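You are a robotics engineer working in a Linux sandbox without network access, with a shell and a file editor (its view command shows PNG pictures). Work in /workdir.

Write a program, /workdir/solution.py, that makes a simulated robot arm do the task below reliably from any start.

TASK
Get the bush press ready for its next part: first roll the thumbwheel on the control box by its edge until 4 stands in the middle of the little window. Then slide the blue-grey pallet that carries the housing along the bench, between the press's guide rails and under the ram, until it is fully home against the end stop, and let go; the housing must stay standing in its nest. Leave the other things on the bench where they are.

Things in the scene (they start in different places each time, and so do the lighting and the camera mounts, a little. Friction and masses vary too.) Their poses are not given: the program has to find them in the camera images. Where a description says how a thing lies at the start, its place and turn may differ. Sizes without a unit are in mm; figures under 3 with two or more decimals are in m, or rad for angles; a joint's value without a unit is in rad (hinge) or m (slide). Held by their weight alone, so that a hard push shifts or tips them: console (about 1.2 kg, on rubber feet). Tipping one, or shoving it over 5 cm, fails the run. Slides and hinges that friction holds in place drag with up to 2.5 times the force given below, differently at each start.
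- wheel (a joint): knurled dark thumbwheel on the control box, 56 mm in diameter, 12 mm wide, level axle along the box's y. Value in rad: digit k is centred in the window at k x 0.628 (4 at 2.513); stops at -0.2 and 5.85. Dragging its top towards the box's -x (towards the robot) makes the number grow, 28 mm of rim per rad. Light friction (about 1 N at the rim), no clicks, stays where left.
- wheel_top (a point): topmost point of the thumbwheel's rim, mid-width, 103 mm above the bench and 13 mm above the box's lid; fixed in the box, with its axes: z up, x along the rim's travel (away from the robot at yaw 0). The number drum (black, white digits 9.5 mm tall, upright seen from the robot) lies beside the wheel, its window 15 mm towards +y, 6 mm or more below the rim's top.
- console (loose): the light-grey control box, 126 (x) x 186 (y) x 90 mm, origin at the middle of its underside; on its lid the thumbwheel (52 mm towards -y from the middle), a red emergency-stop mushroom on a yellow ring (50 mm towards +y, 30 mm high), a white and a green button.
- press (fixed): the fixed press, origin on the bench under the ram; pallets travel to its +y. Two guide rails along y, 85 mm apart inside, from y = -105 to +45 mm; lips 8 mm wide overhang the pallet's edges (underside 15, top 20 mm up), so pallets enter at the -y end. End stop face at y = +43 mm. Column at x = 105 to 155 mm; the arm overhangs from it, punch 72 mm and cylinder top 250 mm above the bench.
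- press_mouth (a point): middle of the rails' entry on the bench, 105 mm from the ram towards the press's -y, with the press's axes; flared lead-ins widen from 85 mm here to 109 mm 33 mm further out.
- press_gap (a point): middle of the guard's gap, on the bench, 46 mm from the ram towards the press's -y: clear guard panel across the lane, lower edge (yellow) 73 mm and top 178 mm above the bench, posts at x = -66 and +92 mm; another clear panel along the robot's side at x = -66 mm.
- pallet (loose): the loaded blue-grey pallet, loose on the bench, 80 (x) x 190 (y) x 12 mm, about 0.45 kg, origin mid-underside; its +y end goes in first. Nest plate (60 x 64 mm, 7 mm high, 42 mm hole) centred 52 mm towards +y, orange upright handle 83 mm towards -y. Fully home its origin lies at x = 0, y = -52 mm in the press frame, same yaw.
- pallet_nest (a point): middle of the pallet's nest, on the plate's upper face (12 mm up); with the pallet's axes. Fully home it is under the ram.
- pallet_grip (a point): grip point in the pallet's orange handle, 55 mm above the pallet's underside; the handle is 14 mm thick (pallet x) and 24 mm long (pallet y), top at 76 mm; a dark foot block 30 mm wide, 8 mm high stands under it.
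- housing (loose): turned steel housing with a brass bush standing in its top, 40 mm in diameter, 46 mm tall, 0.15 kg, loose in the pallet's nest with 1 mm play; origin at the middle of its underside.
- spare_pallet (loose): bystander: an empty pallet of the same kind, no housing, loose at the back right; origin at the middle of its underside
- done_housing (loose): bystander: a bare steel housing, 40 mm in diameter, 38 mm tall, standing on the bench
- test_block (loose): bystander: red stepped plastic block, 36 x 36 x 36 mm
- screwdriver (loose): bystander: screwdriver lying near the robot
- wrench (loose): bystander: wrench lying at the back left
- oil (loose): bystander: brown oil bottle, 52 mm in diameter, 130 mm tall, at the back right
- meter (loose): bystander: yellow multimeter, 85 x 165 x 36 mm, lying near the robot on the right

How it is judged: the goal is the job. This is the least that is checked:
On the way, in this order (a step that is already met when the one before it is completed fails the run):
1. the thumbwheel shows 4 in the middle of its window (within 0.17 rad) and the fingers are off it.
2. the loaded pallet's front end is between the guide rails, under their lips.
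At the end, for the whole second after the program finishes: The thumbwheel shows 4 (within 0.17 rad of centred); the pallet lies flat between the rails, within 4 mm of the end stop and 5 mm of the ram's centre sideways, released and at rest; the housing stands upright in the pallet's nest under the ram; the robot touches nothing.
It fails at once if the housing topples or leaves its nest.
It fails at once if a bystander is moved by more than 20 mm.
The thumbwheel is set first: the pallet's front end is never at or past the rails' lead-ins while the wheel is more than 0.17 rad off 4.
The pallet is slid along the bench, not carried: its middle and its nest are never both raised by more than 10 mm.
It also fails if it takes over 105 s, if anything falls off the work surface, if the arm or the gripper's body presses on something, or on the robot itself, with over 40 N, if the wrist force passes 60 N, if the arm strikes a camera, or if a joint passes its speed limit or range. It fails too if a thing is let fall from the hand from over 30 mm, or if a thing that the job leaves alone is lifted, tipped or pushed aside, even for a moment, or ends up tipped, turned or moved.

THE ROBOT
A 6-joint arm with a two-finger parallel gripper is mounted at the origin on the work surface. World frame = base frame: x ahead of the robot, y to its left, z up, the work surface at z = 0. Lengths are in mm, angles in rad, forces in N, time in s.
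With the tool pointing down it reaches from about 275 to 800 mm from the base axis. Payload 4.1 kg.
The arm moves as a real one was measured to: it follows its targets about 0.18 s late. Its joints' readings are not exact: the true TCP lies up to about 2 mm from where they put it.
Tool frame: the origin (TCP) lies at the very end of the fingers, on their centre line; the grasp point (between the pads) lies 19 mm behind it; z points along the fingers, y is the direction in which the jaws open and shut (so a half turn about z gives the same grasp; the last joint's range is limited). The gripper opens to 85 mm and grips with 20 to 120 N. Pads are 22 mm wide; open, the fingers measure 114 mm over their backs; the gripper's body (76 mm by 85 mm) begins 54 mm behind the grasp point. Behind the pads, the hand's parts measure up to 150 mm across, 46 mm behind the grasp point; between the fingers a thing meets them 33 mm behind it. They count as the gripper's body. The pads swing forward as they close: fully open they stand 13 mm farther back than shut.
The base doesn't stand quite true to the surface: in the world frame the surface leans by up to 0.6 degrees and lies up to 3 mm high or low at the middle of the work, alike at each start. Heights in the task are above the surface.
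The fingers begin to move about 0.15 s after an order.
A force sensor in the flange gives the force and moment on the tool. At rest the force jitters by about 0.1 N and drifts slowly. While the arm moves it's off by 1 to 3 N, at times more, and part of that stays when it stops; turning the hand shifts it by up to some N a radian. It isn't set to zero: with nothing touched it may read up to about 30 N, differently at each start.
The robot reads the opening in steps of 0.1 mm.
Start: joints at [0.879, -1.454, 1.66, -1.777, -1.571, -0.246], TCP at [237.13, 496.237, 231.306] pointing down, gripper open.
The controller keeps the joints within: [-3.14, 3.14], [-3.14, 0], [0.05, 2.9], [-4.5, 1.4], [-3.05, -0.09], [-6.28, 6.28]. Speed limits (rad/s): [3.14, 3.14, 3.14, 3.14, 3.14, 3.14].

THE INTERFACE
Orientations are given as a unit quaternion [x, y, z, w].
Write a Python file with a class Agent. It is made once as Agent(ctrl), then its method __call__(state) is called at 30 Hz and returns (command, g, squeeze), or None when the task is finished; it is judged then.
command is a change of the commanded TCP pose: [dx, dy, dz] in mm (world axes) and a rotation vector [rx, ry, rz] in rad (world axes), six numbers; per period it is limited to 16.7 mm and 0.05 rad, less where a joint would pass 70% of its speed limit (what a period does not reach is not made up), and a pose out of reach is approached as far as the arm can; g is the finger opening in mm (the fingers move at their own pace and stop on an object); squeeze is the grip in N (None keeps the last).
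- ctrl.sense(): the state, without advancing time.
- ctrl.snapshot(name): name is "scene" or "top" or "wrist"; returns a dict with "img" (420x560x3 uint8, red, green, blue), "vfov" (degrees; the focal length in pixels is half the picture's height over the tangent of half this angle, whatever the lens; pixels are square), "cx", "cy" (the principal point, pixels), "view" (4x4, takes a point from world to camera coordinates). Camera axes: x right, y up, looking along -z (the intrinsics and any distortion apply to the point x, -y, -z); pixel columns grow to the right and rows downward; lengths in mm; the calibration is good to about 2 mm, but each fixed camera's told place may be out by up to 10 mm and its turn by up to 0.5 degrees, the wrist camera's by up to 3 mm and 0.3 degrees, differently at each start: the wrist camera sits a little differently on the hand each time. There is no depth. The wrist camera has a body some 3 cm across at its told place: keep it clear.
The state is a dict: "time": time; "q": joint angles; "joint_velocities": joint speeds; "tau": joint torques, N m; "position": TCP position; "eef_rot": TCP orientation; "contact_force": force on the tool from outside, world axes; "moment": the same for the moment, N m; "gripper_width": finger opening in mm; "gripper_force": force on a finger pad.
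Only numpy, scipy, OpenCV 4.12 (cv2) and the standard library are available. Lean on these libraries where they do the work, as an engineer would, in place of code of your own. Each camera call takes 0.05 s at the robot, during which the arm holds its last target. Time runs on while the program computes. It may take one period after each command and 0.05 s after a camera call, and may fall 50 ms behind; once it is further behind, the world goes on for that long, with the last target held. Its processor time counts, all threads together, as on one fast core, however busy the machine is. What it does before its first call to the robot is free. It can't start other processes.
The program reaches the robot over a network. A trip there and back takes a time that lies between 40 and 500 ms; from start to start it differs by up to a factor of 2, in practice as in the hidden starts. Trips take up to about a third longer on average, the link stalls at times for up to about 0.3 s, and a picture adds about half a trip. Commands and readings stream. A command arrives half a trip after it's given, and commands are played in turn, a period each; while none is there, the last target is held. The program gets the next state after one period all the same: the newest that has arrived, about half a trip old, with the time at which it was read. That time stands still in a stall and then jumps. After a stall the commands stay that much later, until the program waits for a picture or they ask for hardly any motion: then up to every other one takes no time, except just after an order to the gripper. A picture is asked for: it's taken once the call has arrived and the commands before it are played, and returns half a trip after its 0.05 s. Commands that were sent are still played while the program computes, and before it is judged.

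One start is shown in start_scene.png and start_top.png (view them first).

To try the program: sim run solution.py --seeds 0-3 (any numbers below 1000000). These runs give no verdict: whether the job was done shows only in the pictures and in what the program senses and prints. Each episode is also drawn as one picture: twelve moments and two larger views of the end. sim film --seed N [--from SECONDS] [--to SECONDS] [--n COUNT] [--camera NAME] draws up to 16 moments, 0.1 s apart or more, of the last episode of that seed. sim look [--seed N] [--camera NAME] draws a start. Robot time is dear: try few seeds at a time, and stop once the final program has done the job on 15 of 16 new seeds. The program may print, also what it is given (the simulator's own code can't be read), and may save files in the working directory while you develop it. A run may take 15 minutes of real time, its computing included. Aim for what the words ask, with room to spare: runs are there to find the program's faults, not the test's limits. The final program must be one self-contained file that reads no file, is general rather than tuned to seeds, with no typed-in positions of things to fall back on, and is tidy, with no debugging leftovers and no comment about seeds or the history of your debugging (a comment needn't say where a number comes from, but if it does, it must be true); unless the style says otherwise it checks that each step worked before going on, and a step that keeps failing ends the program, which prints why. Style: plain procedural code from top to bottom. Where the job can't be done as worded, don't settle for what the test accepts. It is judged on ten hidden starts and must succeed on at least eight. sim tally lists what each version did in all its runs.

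View /workdir/start_scene.png

View /workdir/start_top.png

```bash
cd /workdir; ls -la; sim --help; sim run --help; sim look --help; sim film --help; nproc; python3 -c "import cv2,scipy,numpy;print(cv2.__version__,scipy.__version__,numpy.__version__)"; python3 -c "import matplotlib"
```

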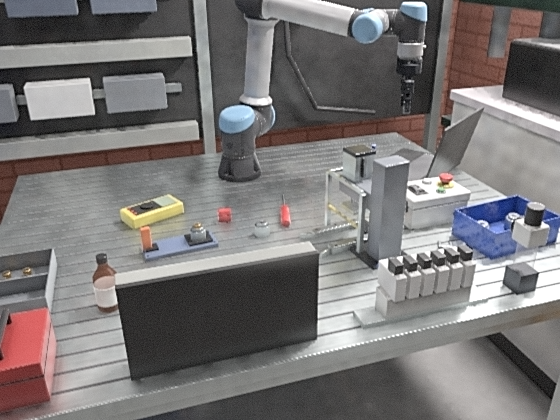

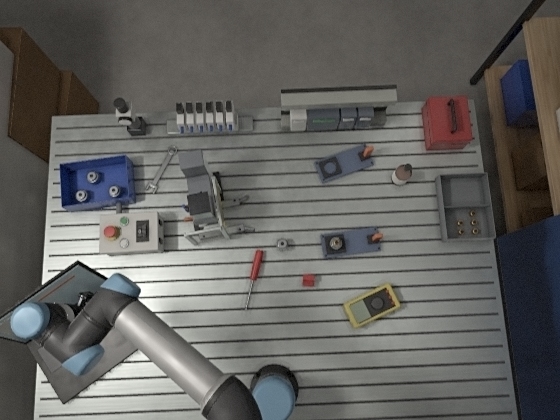

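```text
total 704
drwxr-xr-x  3 agent agent   4096 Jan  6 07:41 .
drwxr-xr-x 23 root  root    4096 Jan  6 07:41 ..
drwxr-xr-x  2 agent agent   4096 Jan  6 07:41 pics
-rw-r--r--  1 agent agent 380996 Jan  1  1970 start_scene.png
-rw-r--r--  1 agent agent 319530 Jan  1  1970 start_top.png
usage: sim [-h] {run,look,film,tally} ...

positional arguments:
  {run,look,film,tally}

options:
  -h, --help            show this help message and exit
usage: sim run [-h] [--seeds SEEDS] [--film] program

positional arguments:
  program

options:
  -h, --help     show this help message and exit
  --seeds SEEDS
  --film
usage: sim look [-h] [--seed SEED] [--camera CAMERA]

options:
  -h, --help       show this help message and exit
  --seed SEED
  --camera CAMERA
usage: sim film [-h] [--seed SEED] [--from START] [--to STOP] [--n N]
                [--camera CAMERA]

options:
  -h, --help       show this help message and exit
  --seed SEED
  --from START
  --to STOP
  --n N
  --camera CAMERA
4
4.12.0 1.16.1 2.3.5
Traceback (most recent call last):
  File "<string>", line 1, in <module>
    import matplotlib
ModuleNotFoundError: No module named 'matplotlib'
```

```bash
cd /workdir; for s in 1 2 3 4 5 6; do sim look --seed $s --camera top; done; sim look --seed 1 --camera wrist; sim look --seed 1; ls pics
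```

```text
picture: /workdir/pics/look_1.png
picture: /workdir/pics/look_2.png
picture: /workdir/pics/look_3.png
picture: /workdir/pics/look_4.png
picture: /workdir/pics/look_5.png
picture: /workdir/pics/look_6.png
picture: /workdir/pics/look_7.png
picture: /workdir/pics/look_8.png
look_1.png
look_2.png
look_3.png
look_4.png
look_5.png
look_6.png
look_7.png
look_8.png
```

```bash
cd /workdir; python3 -c "
import cv2,numpy as np
I=[cv2.imread(f'pics/look_{i}.png') for i in range(1,9)]
print([i.shape for i in I])
cv2.imwrite('m.png',np.vstack([np.hstack(I[0:3]),np.hstack(I[3:6]),np.hstack([I[6],I[7],I[7]*0])]))"
```

View /workdir/m.png

```text
[(420, 560, 3), (420, 560, 3), (420, 560, 3), (420, 560, 3), (420, 560, 3), (420, 560, 3), (420, 560, 3), (420, 560, 3)]
```

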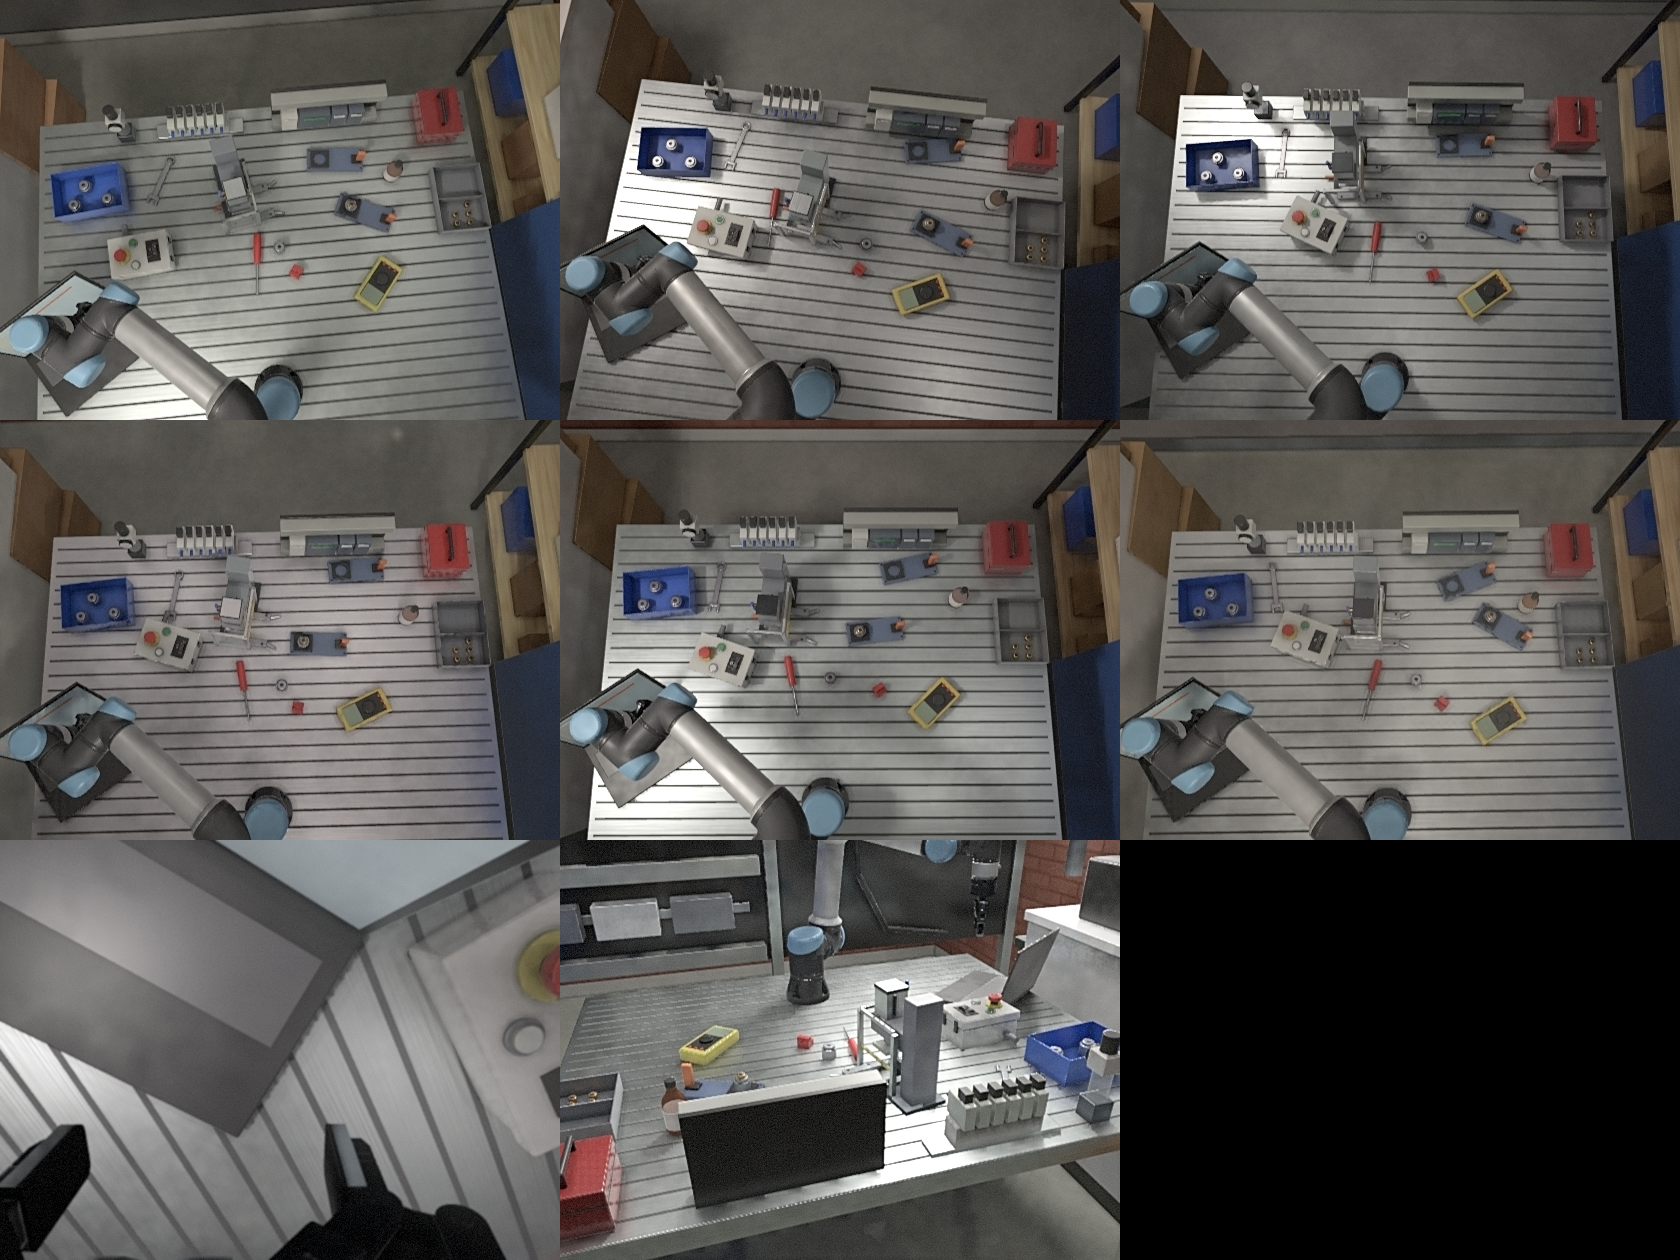

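```bash
cd /workdir; mkdir -p d; cat > e0.py <<'E'
import numpy as np, pickle
from scipy.spatial.transform import Rotation as Rot
np.set_printoptions(precision=3,suppress=True)
class Agent:
    def __init__(s,ctrl):
        s.c=ctrl
    def __call__(s,st):
        print(st)
        R=Rot.from_quat(st['eef_rot']).as_matrix(); T=np.eye(4);T[:3,:3]=R;T[:3,3]=st['position']
        print(T)
        o={}
        for n in ['top','scene','wrist']:
            p=s.c.snapshot(n); o[n]=p
            print(n,{k:v for k,v in p.items() if k not in('img','view')}); print(np.linalg.inv(p['view']), s.c.sense()['time'])
        print(np.linalg.inv(T)@np.linalg.inv(p['view']))
        pickle.dump(o,open('d/e0.pk','wb'))
        return None
E
sim run e0.py --seeds 1; ls d pics
```

```text
seed 1: ran (2.05 s)
  peaks (forces smoothed over 0.04 s; joint_speed as a share of its limit): {'wrist_N': 0.02, 'joint_speed': 0.0}
  printed:
    {'time': 0.0, 'q': array([ 0.879, -1.454,  1.66 , -1.777, -1.571, -0.246]), 'joint_velocities': array([-0.001, -0.   , -0.001,  0.   ,  0.001,  0.001]), 'tau': array([ -0.181, -27.888, -22.636,  -2.562,   0.036,   0.052]), 'position': array([237.131, 496.24 , 231.309]), 'eef_rot': array([ 0.846,  0.533,  0.   , -0.   ]), 'contact_force': array([  1.621, -10.406,  -4.711]), 'moment': array([-0.106,  0.048, -0.134]), 'gripper_force': 0.0, 'gripper_width': 85.376}
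    [[  0.431   0.902   0.    237.131]
     [  0.902  -0.431   0.    496.24 ]
     [  0.      0.     -1.    231.309]
     [  0.      0.      0.      1.   ]]
    top {'vfov': 48.066529173393555, 'cx': 278.41637933315315, 'cy': 220.98895172678206}
    [[  -0.092    0.976   -0.195  218.681]
     [  -0.996   -0.092    0.011  -19.644]
     [  -0.007    0.196    0.981 1538.583]
     [   0.       0.       0.       1.   ]] 0.175
    scene {'vfov': 43.67013331784763, 'cx': 277.37988669767066, 'cy': 206.01707480821506}
    [[   0.275   -0.439    0.855 1661.388]
     [   0.961    0.139   -0.238 -359.652]
     [  -0.014    0.888    0.46   675.766]
     [   0.       0.       0.       1.   ]] 0.4333
    wrist {'vfov': 54.570634159359926, 'cx': 273.55683683760753, 'cy': 203.32258978408095}
    [[  0.902   0.409   0.134 292.133]
     [ -0.431   0.858   0.28  557.968]
     [ -0.     -0.311   0.95  374.032]
     [  0.      0.      0.      1.   ]] 0.6667
    [[   0.       0.95     0.311   79.413]
     [   1.      -0.       0.      23.012]
     [   0.       0.311   -0.95  -142.722]
     [   0.       0.       0.       1.   ]]
1 run
d:
e0.pk

pics:
look_1.png
look_2.png
look_3.png
look_4.png
look_5.png
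look_6.png
look_7.png
look_8.png
```

```bash
cd /workdir; cat > lib0.py <<'E'
import numpy as np, pickle, cv2, time
from scipy.spatial.transform import Rotation as Rot
np.set_printoptions(precision=2,suppress=True,linewidth=200)
def down(yaw,tilt=0): return Rot.from_euler('z',yaw)*Rot.from_euler('y',tilt)*Rot.from_euler('x',np.pi)
class Agent:
    def __init__(s,ctrl):
        s.c=ctrl; s.st=ctrl.sense(); s.p=np.array(s.st['position']); s.R=Rot.from_quat(s.st['eef_rot']); s.g=85; s.sq=40; s.shots=[]; s.log=[]; s.gen=main(s)
    def __call__(s,st):
        s.st=st
        s.log.append((dict(st),s.p.copy()))
        r=next(s.gen,None)
        if r is None:
            pickle.dump((s.shots,s.log),open('d/%s_%d.pk'%(TAG,time.time()*100),'wb')); return None
        return r,s.g,s.sq
def step(s,p,R):
    c=np.r_[p-s.p,(R*s.R.inv()).as_rotvec()]; s.p=p; s.R=R; return c
def move(s,p,R=None,v=250,w=0.9):
    p=np.array(p,float); R=s.R if R is None else R
    p0,R0=s.p,s.R; rv=(R*R0.inv()).as_rotvec()
    n=int(30*max(1.5*np.linalg.norm(p-p0)/v,1.5*np.linalg.norm(rv)/w,0.3))
    for i in range(1,n+1):
        u=i/n;u=u*u*(3-2*u)
        yield step(s,p0+u*(p-p0),Rot.from_rotvec(u*rv)*R0)
def wait(s,t):
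    for i in range(int(t*30)): yield np.zeros(6)
def shot(s,n):
    p=s.c.snapshot(n); p['name']=n; p['st']=s.c.sense(); p['cmd']=s.p.copy(); s.shots.append(p); return p
E
cat lib0.py - > e1.py <<'E'
TAG='e1'
def main(s):
    shot(s,'top'); shot(s,'scene')
    yield from move(s,[237,496,300])
    s.g=0
    for p,y in [([400,310,300],0),([400,310,180],0),([430,120,320],0),([520,-40,300],-1.57),([520,-40,150],-1.57),([520,-250,250],-1.57)]:
        if p[2]>=300 and s.p[2]<300: yield from move(s,[s.p[0],s.p[1],320])
        yield from move(s,p,down(y)); yield from wait(s,.4); shot(s,'wrist')
    shot(s,'top')
E
sim run e1.py --seeds 1-2; ls d
cat > mont.py <<'E'
import sys,pickle,cv2,numpy as np
def mont(I,fn='m.png',c=3):
    I=list(I)
    while len(I)%c: I.append(I[0]*0)
    cv2.imwrite(fn,np.vstack([np.hstack(I[i:i+c]) for i in range(0,len(I),c)])[...,::-1])
if __name__=='__main__':
    sh,_=pickle.load(open(sys.argv[1],'rb')); mont([s['img'] for s in sh],sys.argv[2])
E
i=0; for f in d/e1*; do i=$((i+1)); python3 mont.py $f m$i.png; done
```

View /workdir/m1.png

View /workdir/m2.png

```text
seed 1: ran (15.79 s)
  peaks (forces smoothed over 0.04 s; joint_speed as a share of its limit): {'wrist_N': 1.31, 'joint_speed': 0.23}
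seed 2: ran (16.29 s)
  peaks (forces smoothed over 0.04 s; joint_speed as a share of its limit): {'wrist_N': 1.25, 'joint_speed': 0.23}
seed 1 drawn, picture: /workdir/pics/film_3_1.png
seed 2 drawn, picture: /workdir/pics/film_3_2.png
2 run
e0.pk
e1_179922141916.pk
e1_179922141970.pk
```

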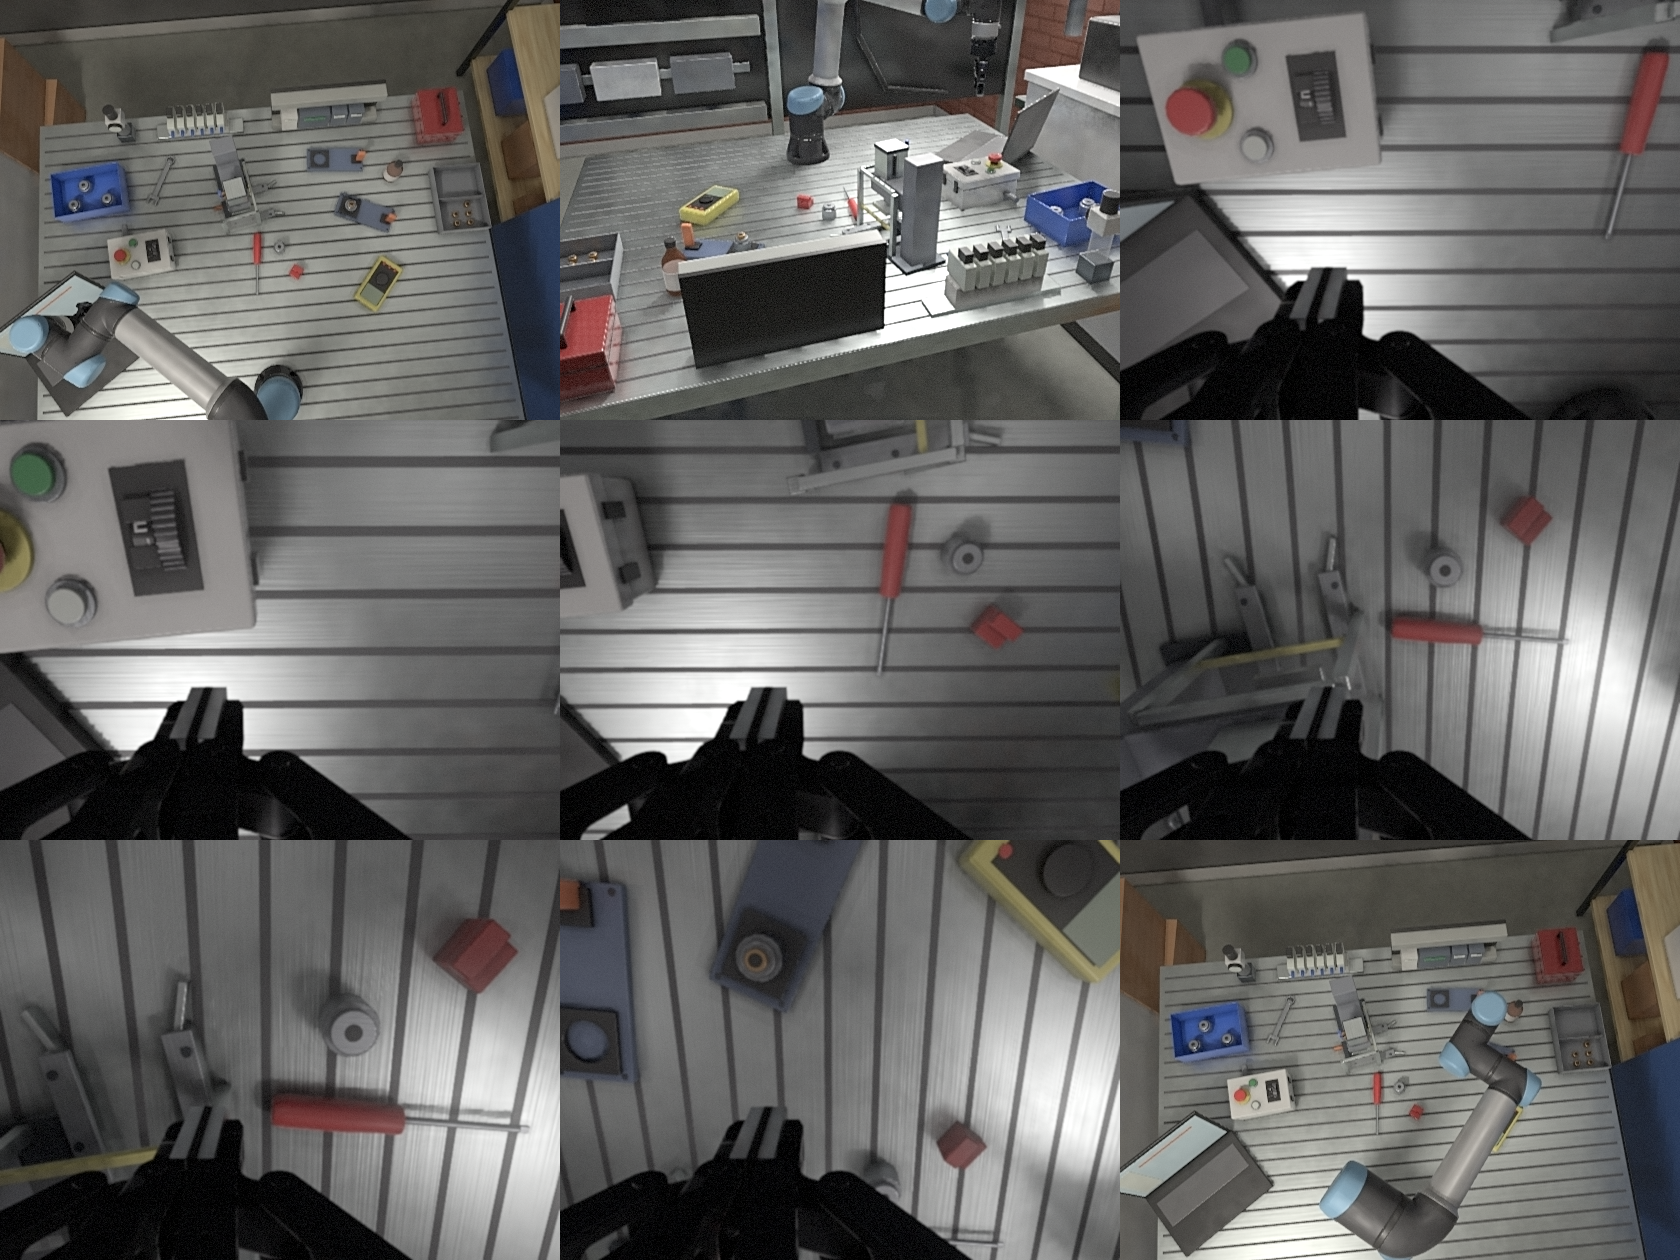

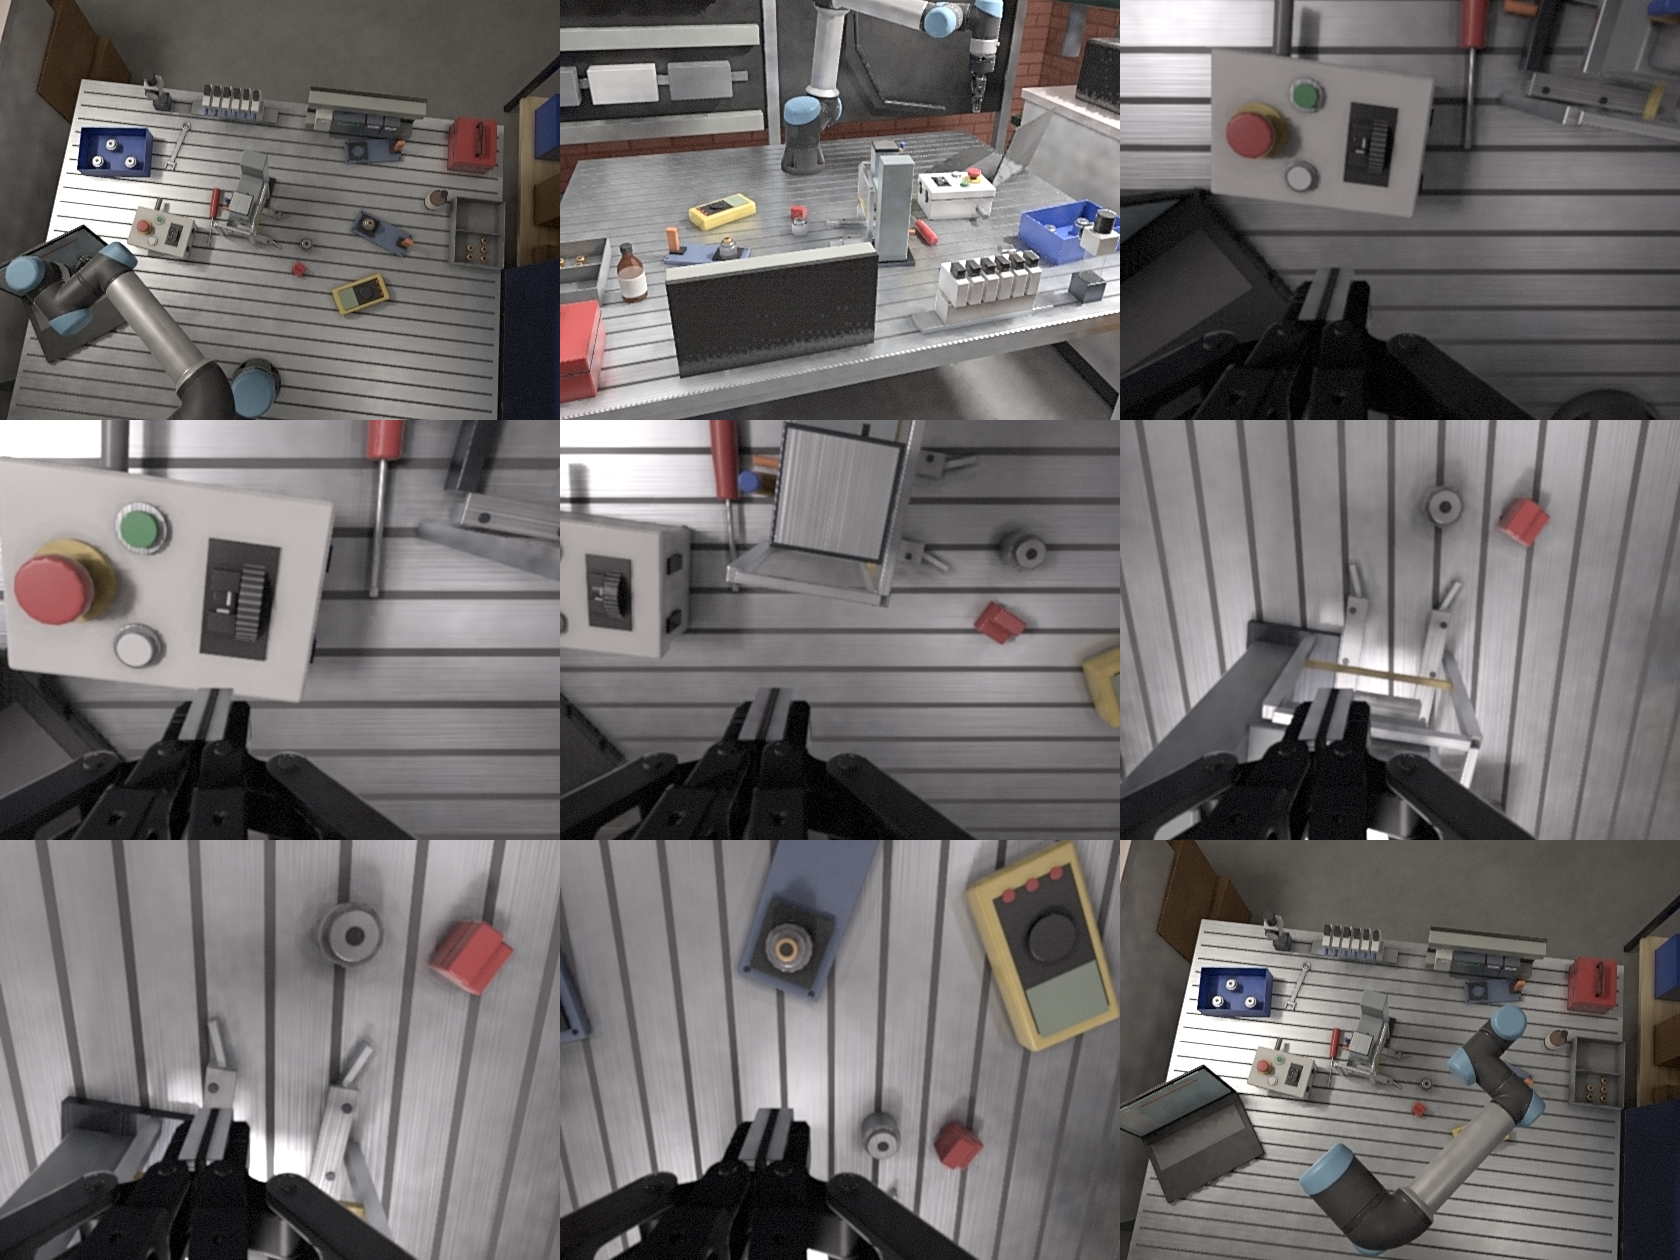

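```bash
cd /workdir; cat > u.py <<'E'
import pickle,glob,cv2,numpy as np
from mont import mont
np.set_printoptions(precision=2,suppress=True,linewidth=200)
def load(tag): return [pickle.load(open(f,'rb')) for f in sorted(glob.glob(f'd/{tag}_*'))]
def proj(s,P):
    c=P@s['view'][:3,:3].T+s['view'][:3,3]; f=210/np.tan(np.radians(s['vfov'])/2)
    return np.stack([s['cx']+f*c[...,0]/-c[...,2],s['cy']-f*c[...,1]/-c[...,2]],-1)
def back(s,uv,z):
    f=210/np.tan(np.radians(s['vfov'])/2);T=np.linalg.inv(s['view'])
    d=T[:3,:3]@[(uv[0]-s['cx'])/f,-(uv[1]-s['cy'])/f,-1]; return T[:3,3]+d*(z-T[2,3])/d[2]
def rect(s,c,yaw,z,hx,hy,res):
    x,y=np.meshgrid(np.arange(hx,-hx,-res),np.arange(hy,-hy,-res),indexing='ij')
    P=np.stack([c[0]+x*np.cos(yaw)-y*np.sin(yaw),c[1]+x*np.sin(yaw)+y*np.cos(yaw),0*x+z],-1)
    uv=proj(s,P).astype('f4'); return cv2.remap(s['img'],uv[...,0],uv[...,1],cv2.INTER_CUBIC)
E
python3 -c "
from u import *
D=load('e1');I=[]
for (sh,_),uv in zip(D,[(155,108),(240,180)]):
    c=back(sh[3],uv,92);print(c)
    I.append(rect(sh[3],c,0,92,50,50,.2))
    I.append(rect(sh[0],c,0,92,150,150,.6))
    I.append(rect(sh[0],[580,100],0,20,200,200,.8))
    I.append(rect(sh[5],[580,50],0,20,150,150,.6))
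    I.append(rect(sh[6],[580,50],0,20,150,150,.6))
    I.append(rect(sh[0],[580,-250],0,12,200,200,.8))
mont(I)
"
```

View /workdir/m.png

```text
[459.44 352.8   92.  ]
[418.19 306.72  92.  ]
```

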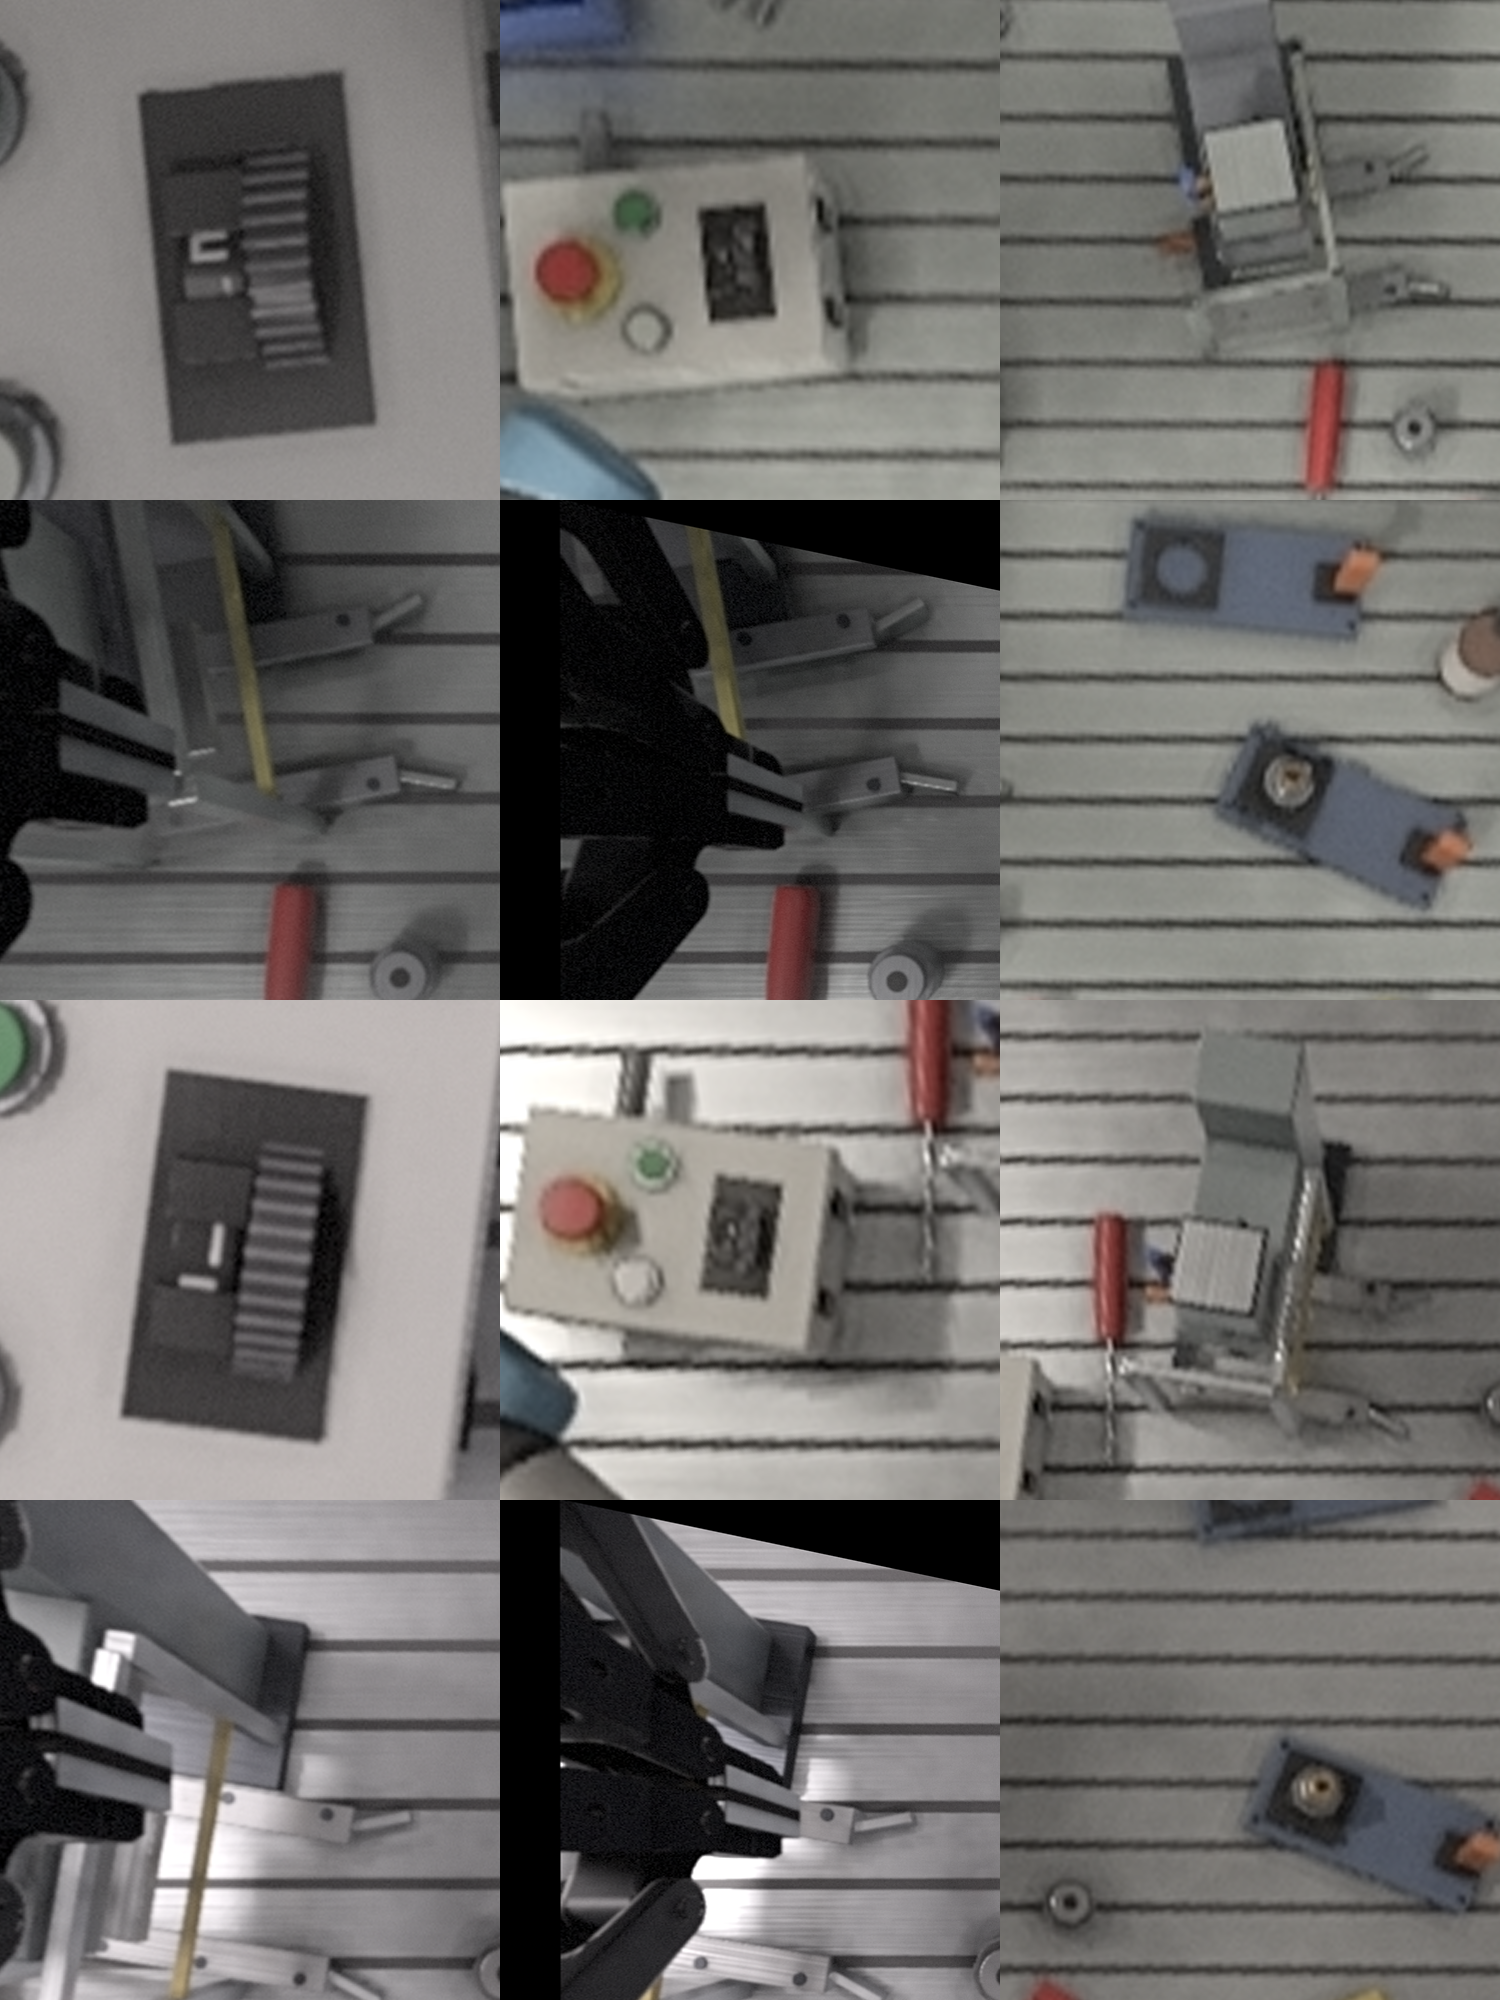

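```bash
cd /workdir; for s in $(seq 7 30); do sim look --seed $s --camera top; done | tail -1; python3 -c "
import cv2,numpy as np
from mont import mont
I=[cv2.resize(cv2.imread(f'pics/look_{i}.png')[100:330,80:480,::-1],None,fx=1.5,fy=1.5,interpolation=cv2.INTER_CUBIC) for i in range(9,33)]
mont(I[:12],'m1.png');mont(I[12:],'m2.png')"
```

View /workdir/m1.png

View /workdir/m2.png

```text
picture: /workdir/pics/look_32.png
```

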